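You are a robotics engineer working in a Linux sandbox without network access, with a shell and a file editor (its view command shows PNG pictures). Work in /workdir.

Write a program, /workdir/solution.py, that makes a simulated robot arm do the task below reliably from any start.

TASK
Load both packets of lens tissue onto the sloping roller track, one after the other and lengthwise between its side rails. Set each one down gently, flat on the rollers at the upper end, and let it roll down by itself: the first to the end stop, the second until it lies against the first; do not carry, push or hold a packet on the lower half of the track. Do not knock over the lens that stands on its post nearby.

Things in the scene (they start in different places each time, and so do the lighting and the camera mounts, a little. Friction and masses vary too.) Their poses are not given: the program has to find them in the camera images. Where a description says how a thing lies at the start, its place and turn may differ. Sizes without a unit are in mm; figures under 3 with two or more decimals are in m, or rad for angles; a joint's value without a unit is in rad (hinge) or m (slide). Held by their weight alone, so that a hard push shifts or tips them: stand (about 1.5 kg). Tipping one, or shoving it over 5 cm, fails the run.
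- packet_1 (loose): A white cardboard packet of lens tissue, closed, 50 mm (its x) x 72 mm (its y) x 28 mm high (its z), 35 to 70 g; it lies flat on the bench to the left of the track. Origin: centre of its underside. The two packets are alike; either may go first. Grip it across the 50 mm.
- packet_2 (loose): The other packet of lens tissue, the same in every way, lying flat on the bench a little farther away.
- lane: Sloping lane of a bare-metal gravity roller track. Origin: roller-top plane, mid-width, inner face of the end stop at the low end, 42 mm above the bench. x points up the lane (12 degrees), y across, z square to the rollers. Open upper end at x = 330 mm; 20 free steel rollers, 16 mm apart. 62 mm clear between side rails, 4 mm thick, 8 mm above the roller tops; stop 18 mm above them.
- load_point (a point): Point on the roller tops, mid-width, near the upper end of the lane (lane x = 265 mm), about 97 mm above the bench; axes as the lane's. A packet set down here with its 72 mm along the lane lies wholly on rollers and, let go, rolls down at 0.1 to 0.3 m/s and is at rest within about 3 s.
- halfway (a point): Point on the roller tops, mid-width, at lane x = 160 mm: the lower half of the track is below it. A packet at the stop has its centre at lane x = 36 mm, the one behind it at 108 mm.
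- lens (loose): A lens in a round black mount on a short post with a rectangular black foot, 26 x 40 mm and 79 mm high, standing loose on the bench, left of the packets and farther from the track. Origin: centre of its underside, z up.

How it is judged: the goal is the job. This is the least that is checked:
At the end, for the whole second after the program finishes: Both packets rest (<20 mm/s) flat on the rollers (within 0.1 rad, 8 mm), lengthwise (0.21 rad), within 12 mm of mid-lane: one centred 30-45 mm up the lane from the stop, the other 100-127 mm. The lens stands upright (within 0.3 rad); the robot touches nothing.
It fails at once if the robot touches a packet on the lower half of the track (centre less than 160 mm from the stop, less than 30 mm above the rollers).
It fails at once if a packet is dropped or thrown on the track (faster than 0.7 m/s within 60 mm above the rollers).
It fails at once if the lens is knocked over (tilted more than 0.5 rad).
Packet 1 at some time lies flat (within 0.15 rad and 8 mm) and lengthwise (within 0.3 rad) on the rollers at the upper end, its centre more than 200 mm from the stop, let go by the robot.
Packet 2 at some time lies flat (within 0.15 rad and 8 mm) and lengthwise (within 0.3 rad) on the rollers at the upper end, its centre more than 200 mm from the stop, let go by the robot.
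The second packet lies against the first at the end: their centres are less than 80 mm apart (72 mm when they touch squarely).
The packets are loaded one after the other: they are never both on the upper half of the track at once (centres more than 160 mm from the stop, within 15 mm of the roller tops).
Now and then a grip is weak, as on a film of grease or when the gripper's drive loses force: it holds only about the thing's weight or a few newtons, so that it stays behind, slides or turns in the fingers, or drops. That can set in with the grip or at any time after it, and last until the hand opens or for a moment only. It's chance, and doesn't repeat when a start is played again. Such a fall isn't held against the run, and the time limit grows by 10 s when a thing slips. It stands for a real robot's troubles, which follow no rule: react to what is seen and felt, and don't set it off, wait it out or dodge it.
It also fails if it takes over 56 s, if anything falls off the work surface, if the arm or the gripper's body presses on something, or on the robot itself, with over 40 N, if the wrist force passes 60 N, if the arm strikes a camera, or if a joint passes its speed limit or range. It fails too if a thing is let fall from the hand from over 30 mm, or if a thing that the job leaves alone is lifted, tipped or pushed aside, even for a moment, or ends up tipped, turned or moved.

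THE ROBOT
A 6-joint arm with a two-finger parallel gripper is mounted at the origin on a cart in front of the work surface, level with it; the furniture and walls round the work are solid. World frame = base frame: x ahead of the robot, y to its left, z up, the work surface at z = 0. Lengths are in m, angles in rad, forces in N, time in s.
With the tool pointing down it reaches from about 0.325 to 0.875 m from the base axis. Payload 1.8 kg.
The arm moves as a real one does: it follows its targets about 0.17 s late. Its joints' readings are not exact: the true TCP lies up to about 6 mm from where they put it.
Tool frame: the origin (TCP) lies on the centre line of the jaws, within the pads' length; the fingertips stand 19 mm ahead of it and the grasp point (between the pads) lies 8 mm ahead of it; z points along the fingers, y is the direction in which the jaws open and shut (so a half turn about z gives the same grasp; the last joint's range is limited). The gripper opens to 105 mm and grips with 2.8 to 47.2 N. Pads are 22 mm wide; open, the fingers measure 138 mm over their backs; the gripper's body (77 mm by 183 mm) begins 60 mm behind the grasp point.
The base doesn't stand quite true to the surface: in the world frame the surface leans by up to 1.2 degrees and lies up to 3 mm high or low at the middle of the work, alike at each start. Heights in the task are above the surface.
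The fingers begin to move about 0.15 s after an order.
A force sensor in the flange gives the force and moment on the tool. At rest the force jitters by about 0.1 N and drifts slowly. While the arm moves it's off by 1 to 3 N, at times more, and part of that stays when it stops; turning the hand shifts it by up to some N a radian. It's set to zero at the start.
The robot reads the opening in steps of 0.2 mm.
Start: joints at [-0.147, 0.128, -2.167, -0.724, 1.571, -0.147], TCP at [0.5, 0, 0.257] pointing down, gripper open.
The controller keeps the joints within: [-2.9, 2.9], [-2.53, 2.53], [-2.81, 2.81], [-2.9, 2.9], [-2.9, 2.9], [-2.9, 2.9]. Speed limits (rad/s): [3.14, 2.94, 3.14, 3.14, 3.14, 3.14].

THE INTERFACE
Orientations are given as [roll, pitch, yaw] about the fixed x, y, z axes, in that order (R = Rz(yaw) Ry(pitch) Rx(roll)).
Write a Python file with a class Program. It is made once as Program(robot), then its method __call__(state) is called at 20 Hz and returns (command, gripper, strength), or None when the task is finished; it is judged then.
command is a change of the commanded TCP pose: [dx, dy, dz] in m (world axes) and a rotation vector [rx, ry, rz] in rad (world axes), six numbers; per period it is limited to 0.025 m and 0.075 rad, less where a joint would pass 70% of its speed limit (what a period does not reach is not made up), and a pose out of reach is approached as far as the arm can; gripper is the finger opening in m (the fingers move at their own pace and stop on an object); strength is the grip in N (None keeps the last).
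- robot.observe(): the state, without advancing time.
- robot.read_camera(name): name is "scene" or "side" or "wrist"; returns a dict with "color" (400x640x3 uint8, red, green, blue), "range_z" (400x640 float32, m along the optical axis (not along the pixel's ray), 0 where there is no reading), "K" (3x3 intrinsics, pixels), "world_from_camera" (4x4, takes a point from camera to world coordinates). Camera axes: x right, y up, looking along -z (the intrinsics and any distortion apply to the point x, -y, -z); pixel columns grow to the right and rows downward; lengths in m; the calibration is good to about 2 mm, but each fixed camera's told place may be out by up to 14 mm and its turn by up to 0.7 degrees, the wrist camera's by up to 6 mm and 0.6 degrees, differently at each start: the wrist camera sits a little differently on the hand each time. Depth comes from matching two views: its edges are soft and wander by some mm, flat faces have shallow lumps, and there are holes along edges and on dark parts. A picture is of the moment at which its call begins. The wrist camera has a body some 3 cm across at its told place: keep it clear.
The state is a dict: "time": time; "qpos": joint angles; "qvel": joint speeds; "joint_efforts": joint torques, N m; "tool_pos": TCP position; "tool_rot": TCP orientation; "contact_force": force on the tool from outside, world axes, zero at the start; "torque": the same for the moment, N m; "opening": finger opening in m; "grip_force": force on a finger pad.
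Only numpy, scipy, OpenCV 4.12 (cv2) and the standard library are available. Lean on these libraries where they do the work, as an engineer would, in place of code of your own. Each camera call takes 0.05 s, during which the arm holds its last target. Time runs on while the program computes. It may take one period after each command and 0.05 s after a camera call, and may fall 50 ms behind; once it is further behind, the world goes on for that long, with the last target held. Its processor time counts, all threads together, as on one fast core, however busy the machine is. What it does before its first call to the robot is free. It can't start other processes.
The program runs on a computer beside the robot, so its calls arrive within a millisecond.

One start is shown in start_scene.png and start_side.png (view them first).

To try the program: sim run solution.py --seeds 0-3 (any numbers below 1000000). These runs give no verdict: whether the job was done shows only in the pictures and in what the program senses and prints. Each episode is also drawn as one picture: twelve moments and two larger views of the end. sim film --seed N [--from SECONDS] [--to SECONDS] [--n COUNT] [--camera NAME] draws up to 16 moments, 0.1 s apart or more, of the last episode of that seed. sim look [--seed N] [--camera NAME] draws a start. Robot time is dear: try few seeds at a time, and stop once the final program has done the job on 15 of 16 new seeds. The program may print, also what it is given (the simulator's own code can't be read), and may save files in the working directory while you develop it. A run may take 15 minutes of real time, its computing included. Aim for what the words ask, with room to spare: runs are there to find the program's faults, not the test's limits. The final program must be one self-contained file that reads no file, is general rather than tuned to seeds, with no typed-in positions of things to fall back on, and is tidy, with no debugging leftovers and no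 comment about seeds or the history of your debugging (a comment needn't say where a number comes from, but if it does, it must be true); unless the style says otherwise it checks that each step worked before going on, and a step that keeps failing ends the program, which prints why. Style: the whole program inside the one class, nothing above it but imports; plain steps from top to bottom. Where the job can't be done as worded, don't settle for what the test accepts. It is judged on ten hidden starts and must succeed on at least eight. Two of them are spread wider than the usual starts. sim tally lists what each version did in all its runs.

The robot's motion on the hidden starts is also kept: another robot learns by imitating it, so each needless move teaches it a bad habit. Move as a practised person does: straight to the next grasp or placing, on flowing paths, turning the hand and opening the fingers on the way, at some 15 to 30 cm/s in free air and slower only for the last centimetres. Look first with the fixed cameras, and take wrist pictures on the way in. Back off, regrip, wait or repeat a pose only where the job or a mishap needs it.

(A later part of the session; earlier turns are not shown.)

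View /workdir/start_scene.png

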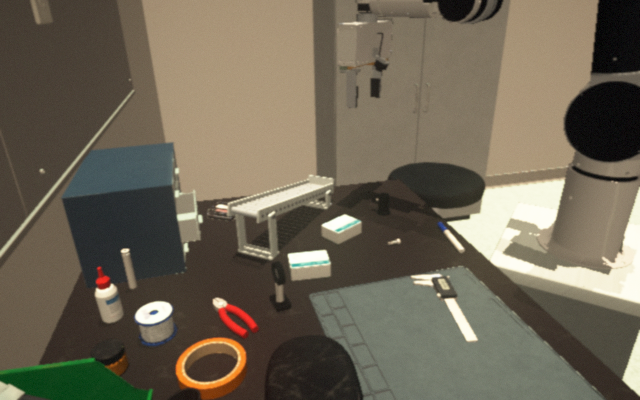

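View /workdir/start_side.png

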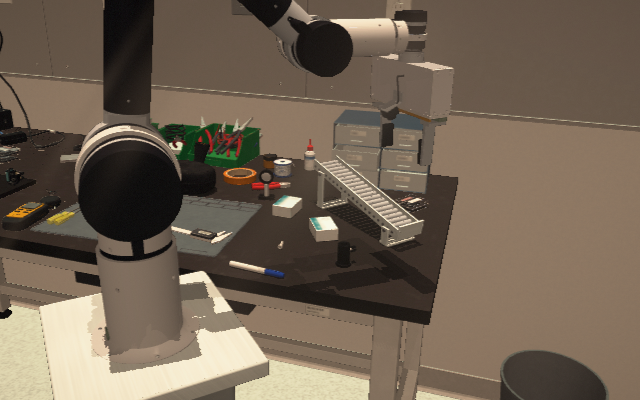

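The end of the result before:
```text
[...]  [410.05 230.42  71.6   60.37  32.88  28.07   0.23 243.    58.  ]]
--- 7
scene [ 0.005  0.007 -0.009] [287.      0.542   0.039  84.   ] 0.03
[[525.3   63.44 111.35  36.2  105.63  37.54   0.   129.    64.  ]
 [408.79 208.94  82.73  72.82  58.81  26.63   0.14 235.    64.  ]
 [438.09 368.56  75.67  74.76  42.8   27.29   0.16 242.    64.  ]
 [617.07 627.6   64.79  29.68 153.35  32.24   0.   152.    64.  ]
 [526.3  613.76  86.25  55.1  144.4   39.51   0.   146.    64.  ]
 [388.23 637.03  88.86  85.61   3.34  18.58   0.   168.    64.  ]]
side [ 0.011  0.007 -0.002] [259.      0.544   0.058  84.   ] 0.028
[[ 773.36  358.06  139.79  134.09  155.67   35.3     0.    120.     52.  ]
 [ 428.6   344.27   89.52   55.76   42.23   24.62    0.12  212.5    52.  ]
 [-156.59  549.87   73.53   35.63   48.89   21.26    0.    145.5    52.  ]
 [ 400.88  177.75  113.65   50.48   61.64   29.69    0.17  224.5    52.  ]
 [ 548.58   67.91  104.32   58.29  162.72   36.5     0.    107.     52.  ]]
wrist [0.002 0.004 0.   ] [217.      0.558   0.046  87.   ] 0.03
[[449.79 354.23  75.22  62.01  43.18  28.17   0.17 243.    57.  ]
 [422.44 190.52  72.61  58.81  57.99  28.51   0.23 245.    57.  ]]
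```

```bash
cd /workdir; cat > dev/hand.py <<'E'
import numpy as np, pickle, cv2
from scipy.spatial.transform import Rotation as Ro
rows=[]
for k in (0,3):
    D=pickle.load(open(f'dev/start_{k}.pkl','rb'));st=D['st'];R=Ro.from_euler('xyz',st['tool_rot']).as_matrix();t=st['tool_pos'];r=[]
    for n in ('scene','side'):
        d=D[n];T=np.linalg.inv(d['world_from_camera']);K=d['K']
        def pr(q):
            c=T[:3,:3]@(R@np.array(q)+t)+T[:3,3];return np.array([K[0,2]+K[0,0]*c[0]/-c[2],K[1,2]+K[0,0]*c[1]/c[2]])
        c=pr([0,0,-.07]).astype(int);x0=c[0]-80;y0=max(c[1]-80,0);s=5
        im=cv2.resize(d['color'][y0:y0+160,x0:x0+160,::-1],None,fx=s,fy=s,interpolation=cv2.INTER_CUBIC)
        if k==3:
          f=lambda q:tuple(((pr(q)-[x0,y0]+.5)*s).astype(int))
          cs=[(.0385,.0915),(.0385,-.0915),(-.0385,-.0915),(-.0385,.0915)]
          for i in range(4): cv2.line(im,f([*cs[i],-.052]),f([*cs[i-1],-.052]),(0,0,255));cv2.line(im,f([*cs[i],-.052]),f([*cs[i],-.13]),(0,0,255))
          cv2.line(im,f([0,-.069,.019]),f([0,.069,.019]),(0,255,0))
        r.append(im)
    rows.append(np.hstack(r))
cv2.imwrite('pics/a.png',np.vstack(rows))
D=pickle.load(open(f'dev/start_1.pkl','rb'))
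cv2.imwrite('pics/b.png',np.hstack([cv2.resize(D['scene']['color'][150:300,190:390,::-1],None,fx=4.5,fy=4.5,interpolation=cv2.INTER_CUBIC),cv2.resize(D['side']['color'][140:290,230:430,::-1],None,fx=4.5,fy=4.5,interpolation=cv2.INTER_CUBIC)]))
E
python3 dev/hand.py
```

View /workdir/pics/a.png

View /workdir/pics/b.png

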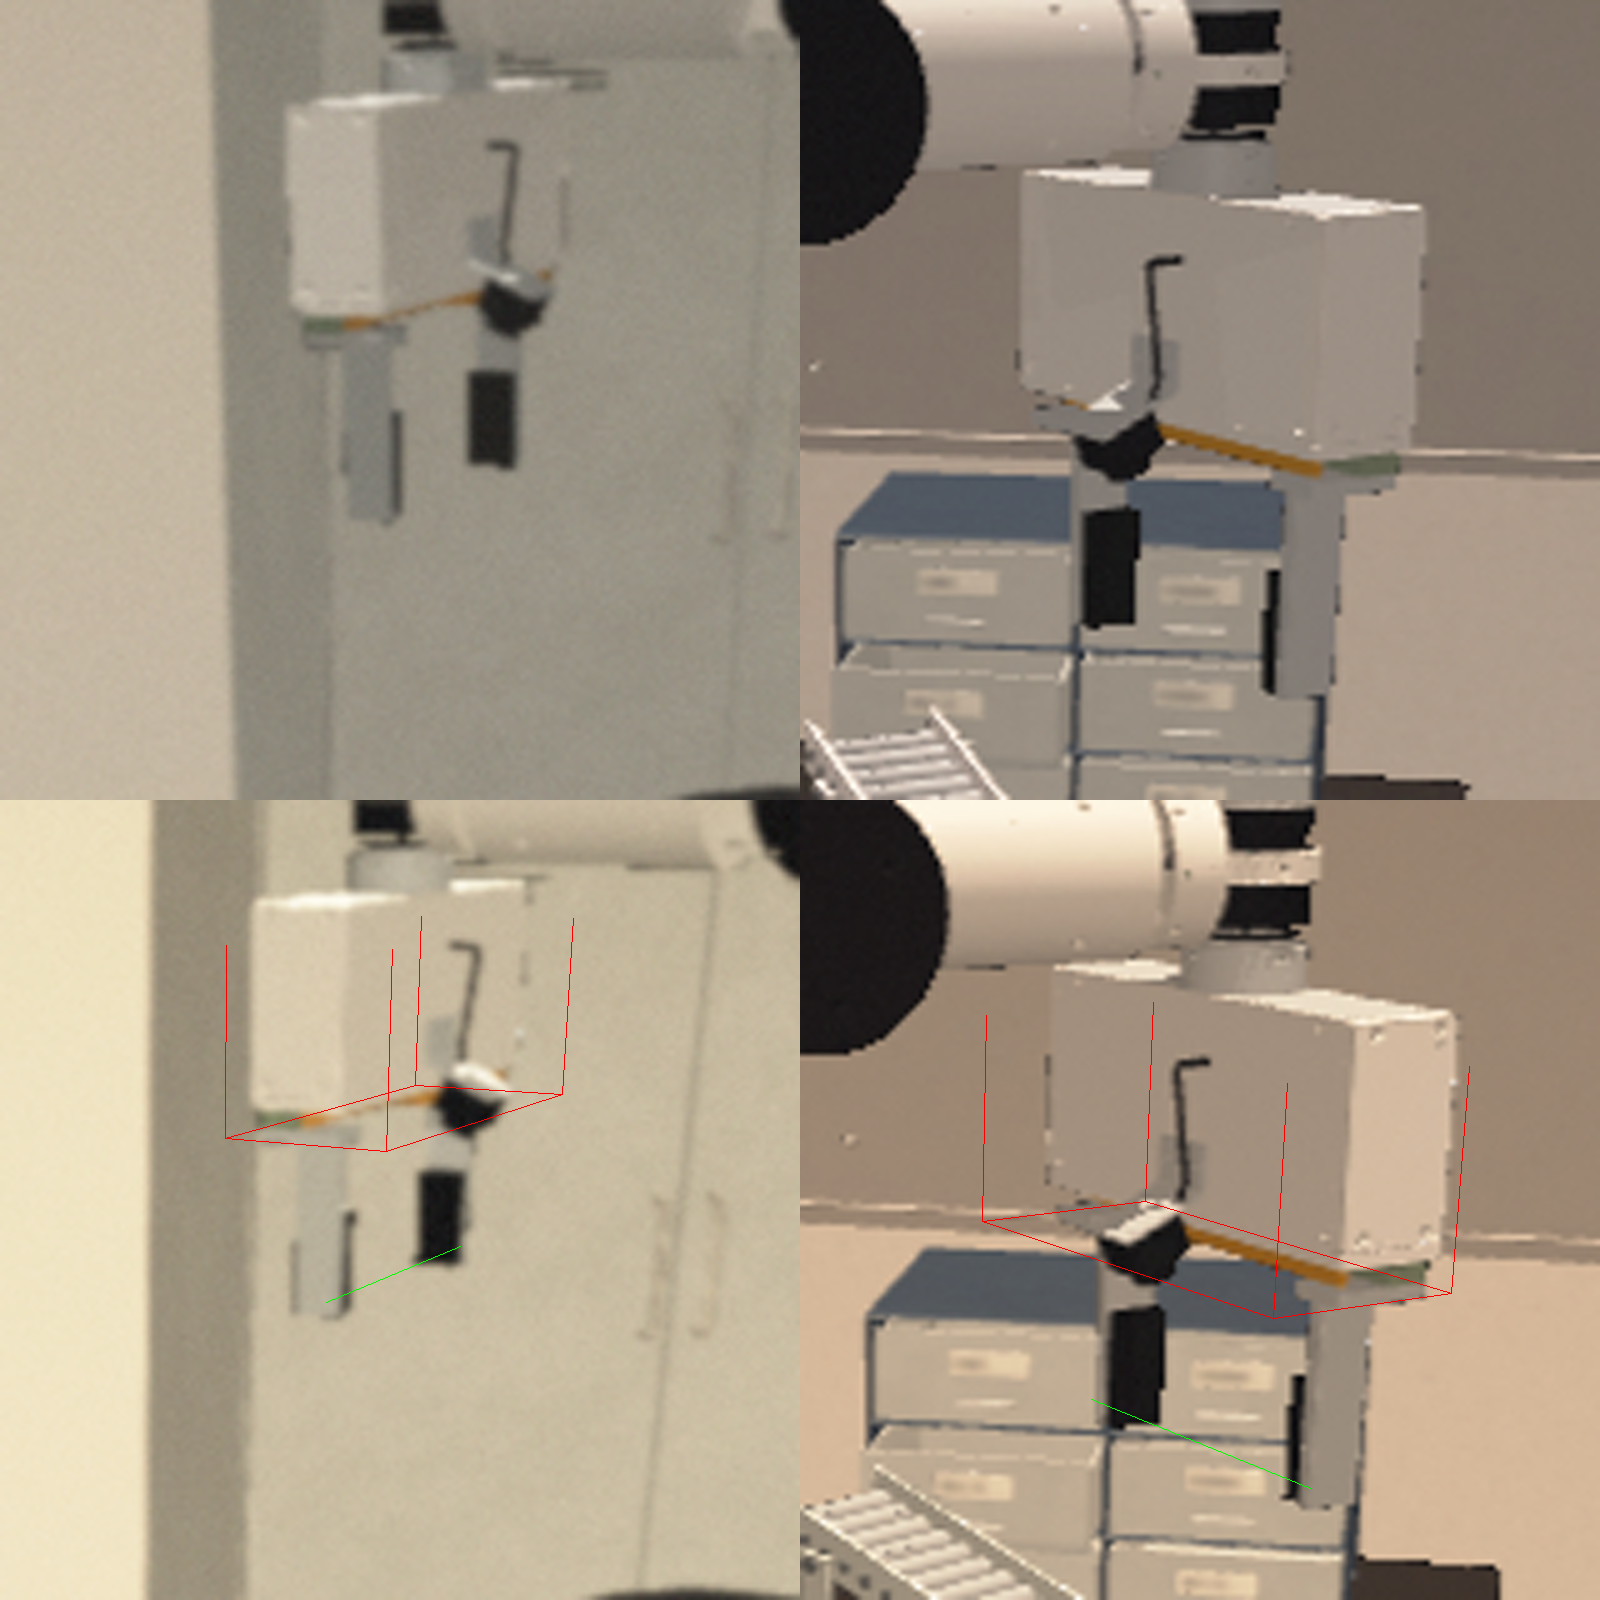

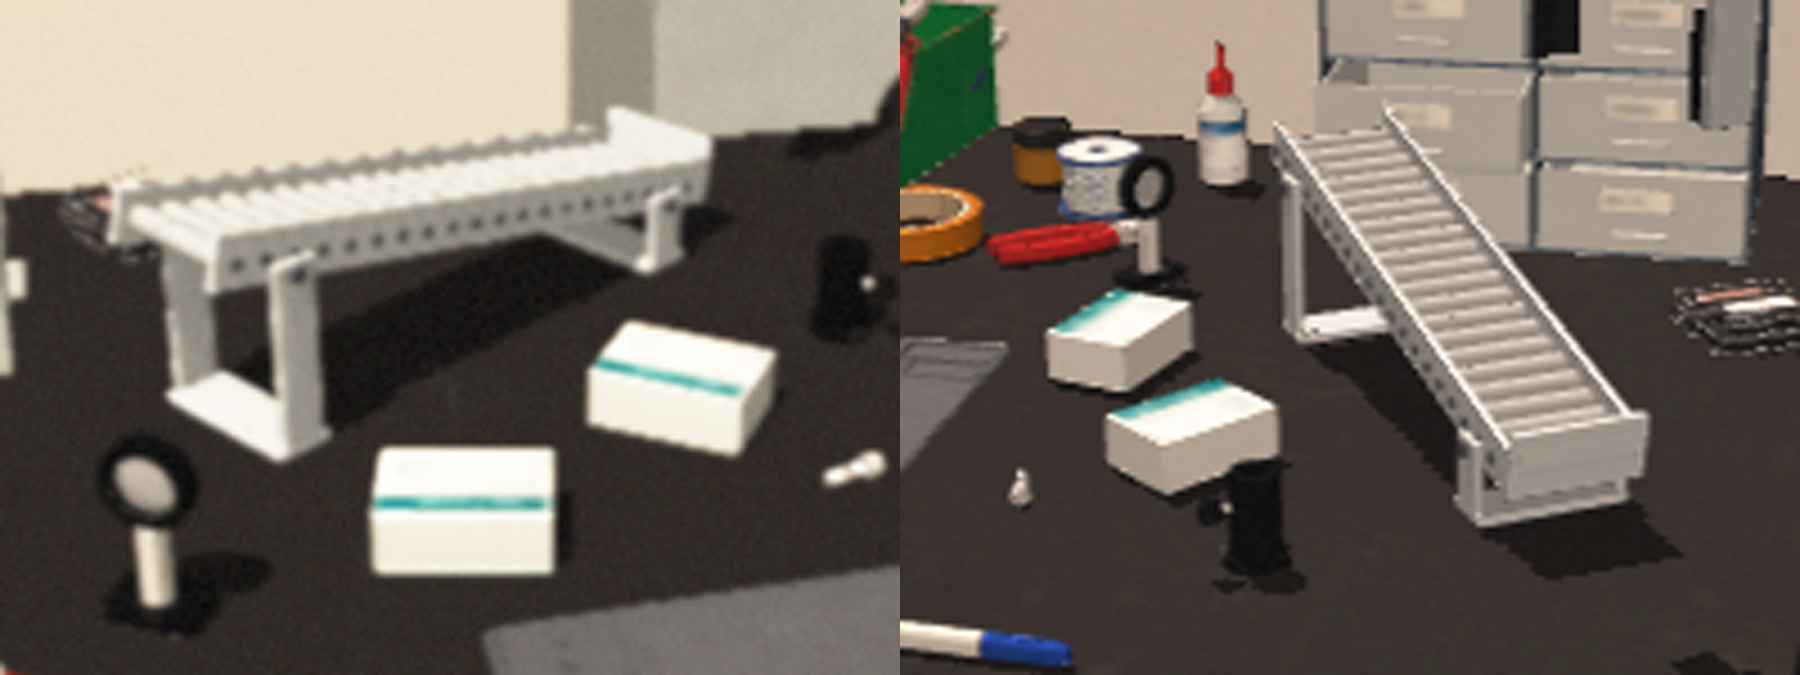

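```bash
cd /workdir; cat > solution.py <<'E'
from types import SimpleNamespace

import cv2
import numpy as np
from scipy.spatial.transform import Rotation


class Program:
    """Loads two packets of lens tissue onto the roller track, one after the other.

    Poses are 4x4 matrices in the world frame. A packet's frame has its origin at the
    packet's centre, x along the 72 mm, y across the 50 mm and z through the 28 mm.
    """

    PERIOD = 0.05
    UP = np.array([0.0, 0.0, 1.0])

    # The things
    PACKET = np.array([0.072, 0.050, 0.028])
    SLOPE = np.radians(12)
    STOP_HEIGHT = 0.042       # roller tops at the stop, above the bench
    LANE_LENGTH = 0.330
    LOAD_X = 0.265
    HALFWAY_X = 0.160
    RAIL_Y = 0.033            # mid-lane to the middle of a rail
    RAIL_Z = 0.008

    # The hand, in the tool frame
    TIP_Z = 0.019
    FINGER_THICKNESS = 0.0165
    PAD_FRONT_X = 0.010       # the pads' side that faces the wrist camera
    PAD_ROOT_Z = -0.0265      # the pads' end that faces the gripper's body

    # The handling
    OPEN = 0.074
    STRENGTH = 20.0
    TIP_HEIGHT = 0.0135       # fingertips above a packet's underside, to clear the rails
    SPEED = 0.27
    ACCELERATION = 0.9
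    TURN_SPEED = 1.3

    def __init__(self, robot):
        self.robot = robot
        self.random = np.random.default_rng(0)
        self.camera_shift = np.zeros(3)
        self.bench = None
        self.steps = self.job()

    def __call__(self, state):
        self.state = state
        try:
            return next(self.steps, None)
        except RuntimeError as reason:
            print("Stopped:", reason)
            return None

    # ---------------------------------------------------------------- the job

    def job(self):
        self.survey()
        for index in range(2):
            yield from self.pick(self.packets.pop(0))
            yield from self.load()
        yield from self.withdraw()
        yield from self.wait(2.0)

    def survey(self):
        self.target = self.tool()
        self.opening = self.OPEN
        fixed = [self.look("scene"), self.look("side")]
        wrist = self.look("wrist")
        self.correct_wrist_camera(wrist)
        self.bench = wrist.bench = self.fit_bench(wrist)
        for view in fixed:
            view.bench = self.fit_bench(view)
            view.lane = self.find_lane(view)
        self.fixed = fixed
        self.lane = self.lane_pose(np.mean([v.lane[:2, 3] for v in fixed], 0),
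                                   np.mean([v.lane[:2, 0] for v in fixed], 0), self.bench)
        self.refine_lane(wrist, 0.025)
        self.refine_lane(wrist, 0.008)
        self.lane = self.lane @ self.pose(
            [(self.STOP_HEIGHT - self.height(self.lane[:3, 3], self.bench)) / np.sin(self.SLOPE), 0, 0])
        self.packets = []
        for guess in self.find_packets(fixed[0]):
            seen = self.see_packet(wrist, guess)
            self.packets.append(guess if seen is None else seen)
        self.packets.sort(key=lambda p: np.linalg.norm(p[:3, 3] - self.target[:3, 3]))

    def pick(self, packet):
        self.packet = packet
        grip = self.choose_grip(packet)
        self.goal = packet @ grip

        def aim():
            view = self.look("wrist")
            seen = self.see_packet(view, self.packet)
            if seen is not None:
                self.packet = seen
                self.goal = seen @ grip

        self.opening = self.OPEN
        low = self.height(self.target[:3, 3], self.bench) < 0.17
        yield from self.glide(leave=(0.015, 0.07) if low else (0, 0), arrive=(0.05, 0.10),
                              looks={0.14: aim, 0.07: aim}, end_speed=0.03)
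        yield from self.wait(0.05)
        self.opening = 0.0
        yield from self.wait(0.8)
        self.held = np.linalg.inv(self.tool()) @ self.packet
        self.held[1, 3] = 0

    def load(self):
        seat = lambda gap: self.lane @ self.pose([self.LOAD_X, 0, self.PACKET[2] / 2 + gap]) @ np.linalg.inv(self.held)

        def aim():
            view = self.look("wrist")
            held = self.see_held(view)
            if held is not None:
                self.held = held
            self.refine_lane(view, 0.008)
            self.goal = seat(0.004)

        self.goal = seat(0.004)
        yield from self.glide(leave=(0.03, 0.16), arrive=(0.015, 0.06), turn=(0.2, 0.85),
                              looks={0.25: aim, 0.16: aim, 0.10: aim, 0.035: aim}, end_speed=0.015)
        normal = self.lane[:3, 2]
        baseline = self.state["contact_force"] @ normal
        for step in range(10):
            yield self.order(self.pose(-0.0006 * normal) @ self.target)
            if self.state["contact_force"] @ normal - baseline > 3:
                break
        yield from self.wait(0.5)
        self.look("wrist")
        self.opening = self.OPEN
        yield from self.wait(0.4)

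    def withdraw(self):
        self.goal = self.pose(0.07 * self.lane[:3, 2]) @ self.target
        yield from self.glide()

    def choose_grip(self, packet):
        down = Rotation.from_euler("x", np.pi).as_matrix()
        return self.pose([0, 0, self.TIP_HEIGHT + self.TIP_Z - self.PACKET[2] / 2], down)

    # ---------------------------------------------------------------- moving

    def order(self, pose):
        """The command that takes the arm's target to the pose."""
        shift = pose[:3, 3] - self.target[:3, 3]
        turn = Rotation.from_matrix(pose[:3, :3] @ self.target[:3, :3].T).as_rotvec()
        share = 1 / max(1, np.linalg.norm(shift) / 0.024, np.linalg.norm(turn) / 0.072)
        self.target = self.blend(self.target, pose, share)
        return np.r_[shift, turn] * share, self.opening, self.STRENGTH

    def wait(self, seconds):
        for _ in range(round(seconds / self.PERIOD)):
            yield self.order(self.target)

    def glide(self, leave=(0, 0), arrive=(0, 0), turn=(0.05, 0.7), looks=None, end_speed=0.02):
        start, goal = self.target, self.goal
        looks = dict(looks or {})
        t = np.linspace(0, 1, 40)[:, None]
        done, speed = 0.0, 0.0
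        while done < 1:
            goal = self.blend(goal, self.goal, 0.4)
            a = start[:3, 3] - leave[0] * start[:3, 2]
            d = goal[:3, 3] - arrive[0] * goal[:3, 2]
            b, c = a + leave[1] * self.UP, d + arrive[1] * self.UP
            path = np.vstack([start[:3, 3], (1 - t) ** 3 * a + 3 * t * (1 - t) ** 2 * b + 3 * t ** 2 * (1 - t) * c + t ** 3 * d, goal[:3, 3]])
            along = np.r_[0, np.cumsum(np.linalg.norm(np.diff(path, axis=0), axis=1) + 1e-6)]
            length = along[-1]
            left = (1 - done) * length
            angle = Rotation.from_matrix(goal[:3, :3] @ start[:3, :3].T).magnitude()
            top = min(self.SPEED, self.TURN_SPEED * (turn[1] - turn[0]) * length / (1.5 * angle + 1e-6))
            speed = min(speed + self.ACCELERATION * self.PERIOD, top, end_speed + 4.0 * left)
            done = min(1.0, done + speed * self.PERIOD / length)
            share = np.clip((done - turn[0]) / (turn[1] - turn[0]), 0, 1)
            pose = self.blend(start, goal, share * share * (3 - 2 * share))
            pose[:3, 3] = [np.interp(done * length, along, path[:, k]) for k in range(3)]
            yield self.order(pose)
            due = [key for key in looks if key >= (1 - done) * length]
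            if due:
                look = [looks.pop(key) for key in due][-1]
                look()

    # ---------------------------------------------------------------- seeing

    def look(self, name):
        """A picture, with a world point for every pixel."""
        state = self.robot.observe()
        shot = self.robot.read_camera(name)
        K, depth = shot["K"], shot["range_z"]
        view = SimpleNamespace(K=K, color=shot["color"], camera=np.array(shot["world_from_camera"]), valid=depth > 0,
                               tool=self.tool(state), opening=state["opening"], bench=self.bench)
        if name == "wrist":
            view.camera[:3, 3] += view.tool[:3, :3] @ self.camera_shift
        across = ((np.arange(depth.shape[1]) - K[0, 2]) / K[0, 0]).astype(np.float32)
        down = ((np.arange(depth.shape[0]) - K[1, 2]) / K[1, 1]).astype(np.float32)
        view.points = cv2.transform(cv2.merge([across * depth, -down[:, None] * depth, -depth]), view.camera[:3])
        return view

    def correct_wrist_camera(self, view):
        """Finds how far the wrist camera's told place is out, from where it sees the open fingers."""
        x, y, z = self.inside(view.tool, view.points)[view.valid].T
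        errors = []
        for side in (-1, 1):
            stem_y = self.peak(y[(abs(side * y - view.opening / 2 - 0.009) < 0.015) & (abs(z + 0.047) < 0.008)])
            pad = abs(side * (stem_y - y) - 0.005) < 0.003
            root_z = self.peak(z[pad & (abs(z - self.PAD_ROOT_Z) < 0.012)])
            front_x = self.peak(x[pad & (abs(z - root_z - 0.02) < 0.016) & (abs(x - self.PAD_FRONT_X) < 0.01)])
            errors.append([front_x - self.PAD_FRONT_X, stem_y, root_z - self.PAD_ROOT_Z])
        self.camera_shift = -np.mean(errors, axis=0)
        shift = view.tool[:3, :3] @ self.camera_shift
        view.camera[:3, 3] += shift
        view.points += shift.astype(np.float32)

    def fit_bench(self, view):
        """The bench as z = a x + b y + c."""
        points = view.points[::4, ::4][view.valid[::4, ::4]].astype(float)
        points = points[self.in_reach(points) & (abs(points[:, 2]) < 0.035)]
        terms = np.c_[points[:, :2], np.ones(len(points))]
        plane = np.array([0, 0, np.median(points[:, 2])])
        for tolerance in (0.015, 0.008, 0.004, 0.003, 0.002):
            on = abs(terms @ plane - points[:, 2]) < tolerance
            plane = np.linalg.lstsq(terms[on], points[on, 2], rcond=None)[0]
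        return plane

    def find_lane(self, view):
        """Each point votes for where the stop would be if the point lay on the slope."""
        height = self.height(view.points, view.bench)
        band = view.valid & (height > 0.036) & (height < 0.125) & self.in_reach(view.points)
        x, y, height = self.highest(np.c_[view.points[band][:, :2], height[band]], 0.008).T
        run = (height - self.STOP_HEIGHT) / np.tan(self.SLOPE)
        best = (0, None, None)
        for yaw in np.radians(np.arange(0, 360, 3)):
            c, s = np.cos(yaw), np.sin(yaw)
            cells = (np.c_[x * c + y * s - run, y * c - x * s] * 100 + 150).astype(int)
            votes = np.bincount(cells @ [300, 1], minlength=300 * 300).reshape(300, 300)
            votes = cv2.boxFilter(votes.astype(np.float32), -1, (7, 3), normalize=False)
            if votes.max() > best[0]:
                along, across = (np.array(divmod(votes.argmax(), 300)) - 149.5) / 100
                best = (votes.max(), [along * c - across * s, along * s + across * c], [c, s])
        return self.lane_pose(best[1], best[2], view.bench) if best[0] > 120 else None

    def lane_pose(self, stop, heading, bench):
        up = self.unit([-bench[0], -bench[1], 1])
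        across = self.unit(np.cross(up, [*heading, 0]))
        along = np.cos(self.SLOPE) * np.cross(across, up) + np.sin(self.SLOPE) * up
        return self.pose([*stop, bench @ [*stop, 1] + self.STOP_HEIGHT],
                         np.c_[along, across, np.cross(along, across)])

    def refine_lane(self, view, search):
        """Corrects the lane's height from the rollers' depth and its line from the rails' bright tops."""
        local = self.inside(self.lane, view.points)
        x, y, z = cv2.split(local)
        rollers = view.valid & (abs(y) < 0.022) & (x > 0.13) & (x < 0.31) & (abs(z) < 0.004 + search / 2)
        rise = np.percentile(z[rollers], 85) if rollers.sum() > 1500 else 0.0
        lane = self.lane @ self.pose([0, 0, rise])

        step = 0.0005
        xs, ys = np.arange(0.01, 0.325, 0.002), np.arange(-0.08, 0.08, step)
        grid = np.stack(np.broadcast_arrays(xs[:, None], ys, self.RAIL_Z), axis=-1).astype(np.float32)
        u, v = self.project(view, cv2.transform(grid, lane[:3]))
        hidden = cv2.dilate((view.valid & (z > rise + 0.02)).astype(np.uint8), np.ones((11, 11), np.uint8))
        clear = cv2.remap(1 - hidden, u, v, cv2.INTER_NEAREST).astype(np.float32)
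        grey = cv2.blur(cv2.remap(view.color[..., 1].astype(np.float32), u, v, cv2.INTER_LINEAR), (3, 1))
        half = 3
        seen = np.roll(clear, half, 1) * np.roll(clear, -half, 1)
        fall = (np.roll(grey, half, 1) - np.roll(grey, -half, 1)) * seen
        outer, inner = round((self.RAIL_Y + 0.002) / step), round((self.RAIL_Y - 0.002) / step)
        match = (np.roll(fall, -outer, 1) - np.roll(fall, outer, 1)
                 + 0.5 * (np.roll(fall, inner, 1) - np.roll(fall, -inner, 1)))
        middle = len(ys) // 2
        rails = seen[:, middle - outer] + seen[:, middle + outer]
        self.dbg = (grey * clear, rise, rollers.sum(), rails.sum())
        if rails.sum() < 25:
            return
        pivot = np.average(xs, weights=rails)
        long_enough = np.sqrt(np.average((xs - pivot) ** 2, weights=rails)) > 0.035
        yaws = np.linspace(-3.5 * search, 3.5 * search, 41) if long_enough else np.zeros(1)
        shifts = np.arange(-round(search / step), round(search / step) + 1)
        columns = middle + np.rint(yaws[:, None] * (xs - pivot) / step).astype(int)
        scores = match[np.arange(len(xs))[:, None], columns[..., None] + shifts].sum(axis=1)
        i, j = np.unravel_index(scores.argmax(), scores.shape)
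        self.dbg += (scores[i, j] / rails.sum(), shifts[j] * step, yaws[i], pivot)
        if scores[i, j] / rails.sum() > 40:
            turn = Rotation.from_rotvec(self.unit([-self.bench[0], -self.bench[1], 1]) @ lane[:3, :3] * yaws[i])
            self.lane = lane @ self.pose([pivot, shifts[j] * step, 0], turn.as_matrix()) @ self.pose([-pivot, 0, 0])

    def find_packets(self, view):
        """Rough poses of the packets on the bench: pale blocks with a teal band along their length."""
        height = self.height(view.points, view.bench)
        red, green, blue = cv2.split(view.color.astype(np.float32))
        teal = (np.minimum(green, 1.15 * blue) > 1.15 * red) & (green > 0.92 * blue)
        block = self.pale(view) & (height > 0.014) & (height < 0.04) & self.in_reach(view.points)
        block = cv2.morphologyEx(block.astype(np.uint8), cv2.MORPH_CLOSE, np.ones((3, 3), np.uint8))
        count, labels, stats, _ = cv2.connectedComponentsWithStats(block)
        eye = view.camera[:3, 3]
        found = []
        for label in 1 + np.flatnonzero(stats[1:, cv2.CC_STAT_AREA] > 100):
            blob = (labels == label) & view.valid
            points, band = view.points[blob], teal[blob]
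            if not 0.03 < band.mean() < 0.5:
                continue
            on_top = points + (eye - points) * ((self.PACKET[2] - height[blob]) / (eye[2] - points[:, 2]))[:, None]
            dx, dy = cv2.fitLine(on_top[band, :2].astype(np.float32), cv2.DIST_HUBER, 0.003, 0.001, 0.01).ravel()[:2]
            centre = np.median(points[:, :2], axis=0)
            level = self.bench @ [*centre, 1] + self.PACKET[2] / 2
            yaw = np.arctan2(dy, dx)
            if np.cos(yaw) * self.lane[0, 0] + np.sin(yaw) * self.lane[1, 0] < 0:
                yaw += np.pi
            found.append((band.sum(), self.pose([*centre, level], Rotation.from_euler("z", yaw).as_matrix())))
        return [packet for _, packet in sorted(found, key=lambda f: -f[0])[:2]]

    def fit_face(self, view, mask, towards):
        """The largest flat patch in the mask that faces the given way: its normal and its points."""
        points = view.points[mask]
        if len(points) < 300:
            return None
        sample = points[self.random.integers(len(points), size=500)]
        a, b, c = sample[:450].reshape(3, -1, 3)
        normals = np.cross(b - a, c - a)
        normals /= np.linalg.norm(normals, axis=1, keepdims=True) + 1e-12
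        support = (abs(sample @ normals.T - np.sum(a * normals, axis=1)) < 0.001).sum(axis=0)
        best = np.argmax(support * (abs(normals @ towards) > 0.6))
        centre, normal = a[best], normals[best]
        for _ in range(3):
            on = abs((points - centre) @ normal) < 0.0015
            if on.sum() < 200:
                return None
            centre, normal = points[on].mean(axis=0), np.linalg.eigh(np.cov(points[on].T))[1][:, 0]
        face = np.zeros(mask.shape, np.uint8)
        face[mask] = on
        face = cv2.morphologyEx(face, cv2.MORPH_CLOSE, np.ones((3, 3), np.uint8))
        face = cv2.morphologyEx(face, cv2.MORPH_OPEN, np.ones((5, 5), np.uint8))
        count, labels, stats, _ = cv2.connectedComponentsWithStats(face)
        if count < 2:
            return None
        points = view.points[(labels == 1 + stats[1:, cv2.CC_STAT_AREA].argmax())[mask].nonzero()[0][:0]] if False else \
            points[on & (labels[mask] == 1 + stats[1:, cv2.CC_STAT_AREA].argmax())]
        normal = normal * np.sign(normal @ towards)
        return normal, points - np.outer((points - centre) @ normal, normal)

    def see_packet(self, view, guess):
        """The exact pose of a packet lying near the guess, or None if it is not wholly in view."""
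        x, y, z = cv2.split(self.inside(guess, view.points))
        mask = self.pale(view) & (np.hypot(x, y) < 0.07) & (abs(z - 0.015) < 0.015) & ~self.on_hand(view)
        face = self.fit_face(view, mask, self.UP)
        if face is None:
            return None
        normal, points = face
        frame = self.pose(points.mean(axis=0), self.axes(normal, guess[:3, 0]))
        flat = (points - frame[:3, 3]) @ frame[:3, :2]
        (cx, cy), (length, width), angle = cv2.minAreaRect(flat.astype(np.float32))
        if length < width:
            length, width, angle = width, length, angle + 90
        self.dbg = (length, width)
        if max(abs(length - self.PACKET[0]), abs(width - self.PACKET[1])) > 0.006:
            return None
        angle = (angle + 90) % 180 - 90
        return frame @ self.pose([cx, cy, -self.PACKET[2] / 2], Rotation.from_euler("z", angle, degrees=True).as_matrix())

    def see_held(self, view):
        """The pose of the held packet in the tool frame, or None if it is not seen there."""
        x, y, z = cv2.split(self.inside(view.tool @ self.held, view.points))
        mask = self.pale(view) & (abs(x) < 0.055) & (abs(y) < 0.021) & (abs(z - 0.014) < 0.018) & ~self.on_hand(view)
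        face = self.fit_face(view, mask, (view.tool @ self.held)[:3, 2])
        if face is None:
            return None
        normal, points = face
        points = (points - view.tool[:3, 3]) @ view.tool[:3, :3]
        normal = normal @ view.tool[:3, :3]
        along = self.unit(np.cross([0, 1, 0], normal))
        along *= np.sign(along[0])
        axes = self.axes(normal, along)
        front = np.percentile(points @ along, 99.5)
        top = points.mean(axis=0) @ normal
        centre = np.linalg.solve([along, normal, [0, 1, 0]], [front - self.PACKET[0] / 2, top - self.PACKET[2] / 2, 0])
        return self.pose(centre, axes)

    def pale(self, view):
        green = view.color[..., 1]
        bench = view.valid[::8, ::8] & (abs(self.height(view.points[::8, ::8], view.bench)) < 0.005)
        return view.valid & (green > 30 + (np.percentile(green[::8, ::8][bench], 30) if bench.any() else 50))

    def on_hand(self, view):
        x, y, z = cv2.split(self.inside(view.tool, view.points))
        fingers = (abs(x) < 0.015) & (abs(abs(y) - view.opening / 2 - 0.009) < 0.012) & (z < self.TIP_Z + 0.003)
        return fingers | (z < -0.045)

    @staticmethod
    def project(view, points):
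        x, y, z = cv2.split(cv2.transform(points, np.linalg.inv(view.camera)[:3]))
        K = view.K.astype(np.float32)
        z = np.minimum(z, -0.01)
        return K[0, 2] - K[0, 0] * x / z, K[1, 2] + K[1, 1] * y / z

    # ---------------------------------------------------------------- geometry

    def tool(self, state=None):
        state = state or self.state
        return self.pose(state["tool_pos"], Rotation.from_euler("xyz", state["tool_rot"]).as_matrix())

    @staticmethod
    def pose(position, rotation=np.eye(3)):
        pose = np.eye(4)
        pose[:3, :3], pose[:3, 3] = rotation, position
        return pose

    def blend(self, a, b, share):
        turn = Rotation.from_matrix(b[:3, :3] @ a[:3, :3].T).as_rotvec()
        return self.pose(a[:3, 3] + share * (b[:3, 3] - a[:3, 3]),
                         Rotation.from_rotvec(share * turn).as_matrix() @ a[:3, :3])

    def axes(self, z, near_x):
        y = self.unit(np.cross(z, near_x))
        return np.c_[np.cross(y, z), y, z]

    @staticmethod
    def unit(vector):
        return np.asarray(vector, float) / np.linalg.norm(vector)

    @staticmethod
    def inside(frame, points):
        """An image of world points, expressed in the frame."""
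        return cv2.transform(points, np.linalg.inv(frame)[:3])

    @staticmethod
    def height(points, bench):
        return points[..., 2] - float(bench[0]) * points[..., 0] - float(bench[1]) * points[..., 1] - float(bench[2])

    @staticmethod
    def in_reach(points):
        return (abs(np.hypot(points[..., 0], points[..., 1]) - 0.6) < 0.33) & (points[..., 0] > 0)

    @staticmethod
    def highest(points, cell):
        """The highest point in each cell of a level grid."""
        points = points[np.argsort(-points[:, 2])]
        cells = np.floor(points[:, :2] / cell).astype(int) @ [10000, 1]
        return points[np.unique(cells, return_index=True)[1]]

    @staticmethod
    def peak(values):
        """Where the values crowd most, to within a millimetre."""
        if len(values) < 30:
            raise RuntimeError("the wrist camera does not see the fingers")
        values = np.sort(values)
        crowd = np.searchsorted(values, values + 0.002) - np.arange(len(values))
        first = crowd.argmax()
        return float(values[first:first + crowd[first]].mean())
E
cat > dev/off.py <<'E'
import sys,pickle,time,numpy as np,cv2
sys.path.insert(0,'/workdir')
from solution import Program
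np.set_printoptions(precision=1,suppress=True,linewidth=200)
class Rb:
    def __init__(s,D): s.D=D
    def observe(s): return s.D['st']
    def read_camera(s,n): return s.D[n]
def d(T): return np.r_[T[:3,3]*1000,np.degrees(np.arctan2(T[1,0],T[0,0])),np.degrees(np.arccos(T[2,2]))]
if __name__=='__main__':
  ims=[]
  for k in range(8):
    D=pickle.load(open(f'dev/start_{k}.pkl','rb'));p=Program(Rb(D));p.state=D['st']
    t=time.process_time();p.survey();print(k,'time',time.process_time()-t,p.camera_shift*1000,'lane',d(p.lane))
    w=p.look('wrist');t=time.process_time();p.refine_lane(w,0.008);print('  ',round(time.process_time()-t,3),[round(float(a),4) for a in p.dbg[1:]]);ims.append(cv2.resize(p.dbg[0],None,fx=1,fy=4))
    x,y,z=cv2.split(p.inside(p.lane,w.points));m=w.valid&(abs(y)<0.025)&(z>0.012)&(z<0.025)&(abs(x)<0.03);print('   stop x',np.median(x[m])*1000,np.percentile(z[m],80)*1000)
    for v in p.fixed: print('   coarse',[d(a) for a in p.find_packets(v)],d(v.lane))
    for g in p.find_packets(p.fixed[0]):
        t=time.process_time();s=p.see_packet(w,g);print('   fine',None if s is None else (d(s),p.height(s[:3,3],p.bench).round(4)),np.array(p.dbg[:2])*1000,round(time.process_time()-t,3))
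  cv2.imwrite('pics/a.png',np.hstack([np.pad(i,4) for i in ims])[:,::1])
E
python3 dev/off.py
```

View /workdir/pics/a.png

```text
0 time 0.19150740999999993 [ 3.7 -2.2  2.3] lane [505.2  40.9  42.   79.3  12.9]
   0.003 [-0.0, 5583.0, 252.0, 208.4715, 0.0, -0.0014, 0.135]
   stop x -2.3998973 17.157806
   coarse [array([406.7, 355. ,  18.1,  22.2,   0. ]), array([380.4, 220. ,  15.9,  47.3,   0. ])] [490.6  23.5  40.6  78.   12.7]
   coarse [array([381.5, 207.9,  15.8,  46.9,   0. ]), array([406.1, 339.3,  17.9,  19.9,   0. ])] [506.6  50.8  34.7  78.1  12.9]
   fine (array([413.6, 354.6,  17.7,  22.8,   0.9]), np.float64(0.0135)) [68.2 52.3] 0.007
   fine (array([390. , 219.9,  15.7,  46.4,   1. ]), np.float64(0.0137)) [69. 50.] 0.006
1 time 0.10170007500000011 [ 4.8 -0.5  0.7] lane [520.1  64.1  43.1  80.7  12.2]
   0.004 [0.0, 4766.0, 231.0, 215.2452, 0.0, -0.0014, 0.1245]
   stop x -3.8633015 17.253952
   coarse [array([419.5, 383.9,  14.8,  32.6,   0. ]), array([399.8, 249.4,  14.4,   9.4,   0. ])] [522.6  78.   29.8  78.1  12.9]
   coarse [array([427.9, 367.3,  14.9,  32.2,   0. ]), array([411.9, 230.3,  14.5,  12.3,   0. ])] [555.   65.   51.8  90.2  12.9]
   fine (array([429.1, 361.8,  14.3,  33.1,   0.9]), np.float64(0.0134)) [68.5 53.5] 0.005
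   fine (array([405.7, 227.7,  14. ,   8.2,   0.8]), np.float64(0.0136)) [70.2 48.3] 0.005
2 time 0.09865027599999987 [-0.1 -0.3  3.7] lane [574.6  26.9  43.1  92.2  12.6]
   0.004 [-0.0, 6196.0, 253.0, 212.2446, 0.0, 0.0028, 0.1357]
   stop x -2.6528277 17.462135
   coarse [array([443.2, 332.7,  17.6,  64.9,   0. ]), array([444.3, 159.3,  15.8,  27.2,   0. ])] [596.4  17.4  47.8  96.2  11.8]
   coarse [array([440.6, 132.3,  15.4,  24.5,   0. ]), array([446.6, 308.5,  17.4,  60.7,   0. ])] [584.5  25.6  37.2  93.2  12. ]
   fine (array([441.1, 318.4,  17.1,  65.4,   0.7]), np.float64(0.0137)) [71.5 49.7] 0.006
   fine None [56.9 49. ] 0.005
3 time 0.0975754390000001 [2.9 4.  1.3] lane [609.9  86.6  41.7 100.9  12.4]
   0.003 [-0.0, 3995.0, 204.0, 214.0196, 0.0, -0.0014, 0.1115]
   stop x -2.1530204 17.29282
   coarse [array([441.6, 358.6,  15.1,  75.1,   0. ]), array([460.8, 200.5,  13.8,  50. ,   0. ])] [622.8  76.1  35.8 102.2  12.5]
   coarse [array([457.2, 173.4,  13.6,  49.1,   0. ]), array([442.6, 329.2,  14.8,  74.5,   0. ])] [622.8  76.1  36.2 102.1  12.2]
   fine (array([436.2, 351.3,  14.9,  75.8,   0.7]), np.float64(0.0139)) [67.8 50. ] 0.005
   fine (array([455.2, 192.7,  13.7,  48.7,   0.7]), np.float64(0.014)) [69.4 50.9] 0.005
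4 time 0.09506667000000002 [-0.6  0.1 -4. ] lane [520.1 -10.3  40.8  81.   12.5]
   0.003 [-0.0, 7354.0, 295.0, 217.2793, 0.0, -0.0014, 0.1565]
   stop x -0.8671702 17.153307
   coarse [array([432.8, 320.9,  15. ,  52.2,   nan]), array([415.4, 165.1,  13.6,  14.4,   0. ])] [544.5 -23.5  47.2  87.   12.2]
   coarse [array([402.9, 143.7,  13.4,  16.6,   0. ]), array([430.8, 303.5,  14.8,  44.2,   0. ])] [518.8 -16.4  35.3  81.   12.6]
   fine (array([434.8, 312.5,  14.7,  52. ,   0.5]), np.float64(0.0138)) [71.4 50.9] 0.005
   fine None [51.2 50.6] 0.004
5 time 0.09799188599999997 [-3.6 -1.3 -1.8] lane [529.8  78.   42.   85.1  12.4]
   0.003 [-0.0, 4322.0, 221.0, 245.3701, 0.0, -0.0014, 0.1196]
   stop x -2.3852797 16.965832
   coarse [array([410.3, 372.7,  14.5,  41.6,   0. ]), array([414.7, 223.1,  13.8,  13.5,   0. ])] [534.5  82.4  49.7  81.1  12. ]
   coarse [array([398. , 194.6,  13.5,  14.7,   0. ]), array([392.4, 350.5,  14.2,  42.3,   0. ])] [535.   75.   53.9  90.2  13.1]
   fine (array([405. , 363.6,  14.1,  41.8,   0.4]), np.float64(0.0137)) [70.2 50.9] 0.005
   fine (array([411. , 209.4,  13.5,  13.9,   0.3]), np.float64(0.0139)) [69.9 48.1] 0.005
6 time 0.09608960799999999 [ 0.5 -1.8  5.2] lane [538.7  68.5  42.5  87.4  12.6]
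   0.004 [0.0, 4790.0, 222.0, 238.0313, 0.0, -0.0014, 0.1201]
   stop x -3.1760855 17.169914
   coarse [array([435.5, 388.9,  17.1,  80.2,   0. ]), array([418. , 254.7,  15.7,  30. ,   0. ])] [549.2  66.3  54.2  87.2  12.4]
   coarse [array([411.3, 233.3,  15.4,  29.7,   0. ]), array([441.7, 366.1,  16.9,  74.8,   0. ])] [549.2  66.3  53.1  87.2  12.6]
   fine None [57.1 48.4] 0.006
   fine (array([408.4, 235.2,  15.1,  33.7,   0.6]), np.float64(0.0136)) [68.7 52. ] 0.005
7 time 0.10215412000000001 [0.5 1.9 2.2] lane [551.1  45.4  41.6  84.3  12.2]
   0.004 [-0.0, 5498.0, 238.0, 238.814, 0.0, -0.0014, 0.128]
   stop x -2.572064 17.31384
   coarse [array([440.7, 365.6,  14.5,  43.1,   0. ]), array([409.9, 203. ,  13.8,  56.8,   0. ])] [542.   38.6  35.7  84.   12.5]
   coarse [array([404. , 184.2,  13.7,  54.7,   0. ]), array([434. , 357. ,  14.5,  37.3,   0. ])] [544.1  58.4  46.2  84.1  12.5]
   fine (array([448.4, 356.8,  14.4,  44.3,   0.5]), np.float64(0.0139)) [69.9 49.9] 0.005
   fine (array([419.4, 190.1,  13.8,  58.1,   0.4]), np.float64(0.014)) [69.3 50.1] 0.005
/workdir/dev/off.py:9: RuntimeWarning: invalid value encountered in arccos
  def d(T): return np.r_[T[:3,3]*1000,np.degrees(np.arctan2(T[1,0],T[0,0])),np.degrees(np.arccos(T[2,2]))]
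[ WARN:0@1.295] global loadsave.cpp:1063 imwrite_ Unsupported depth image for selected encoder is fallbacked to CV_8U.
```

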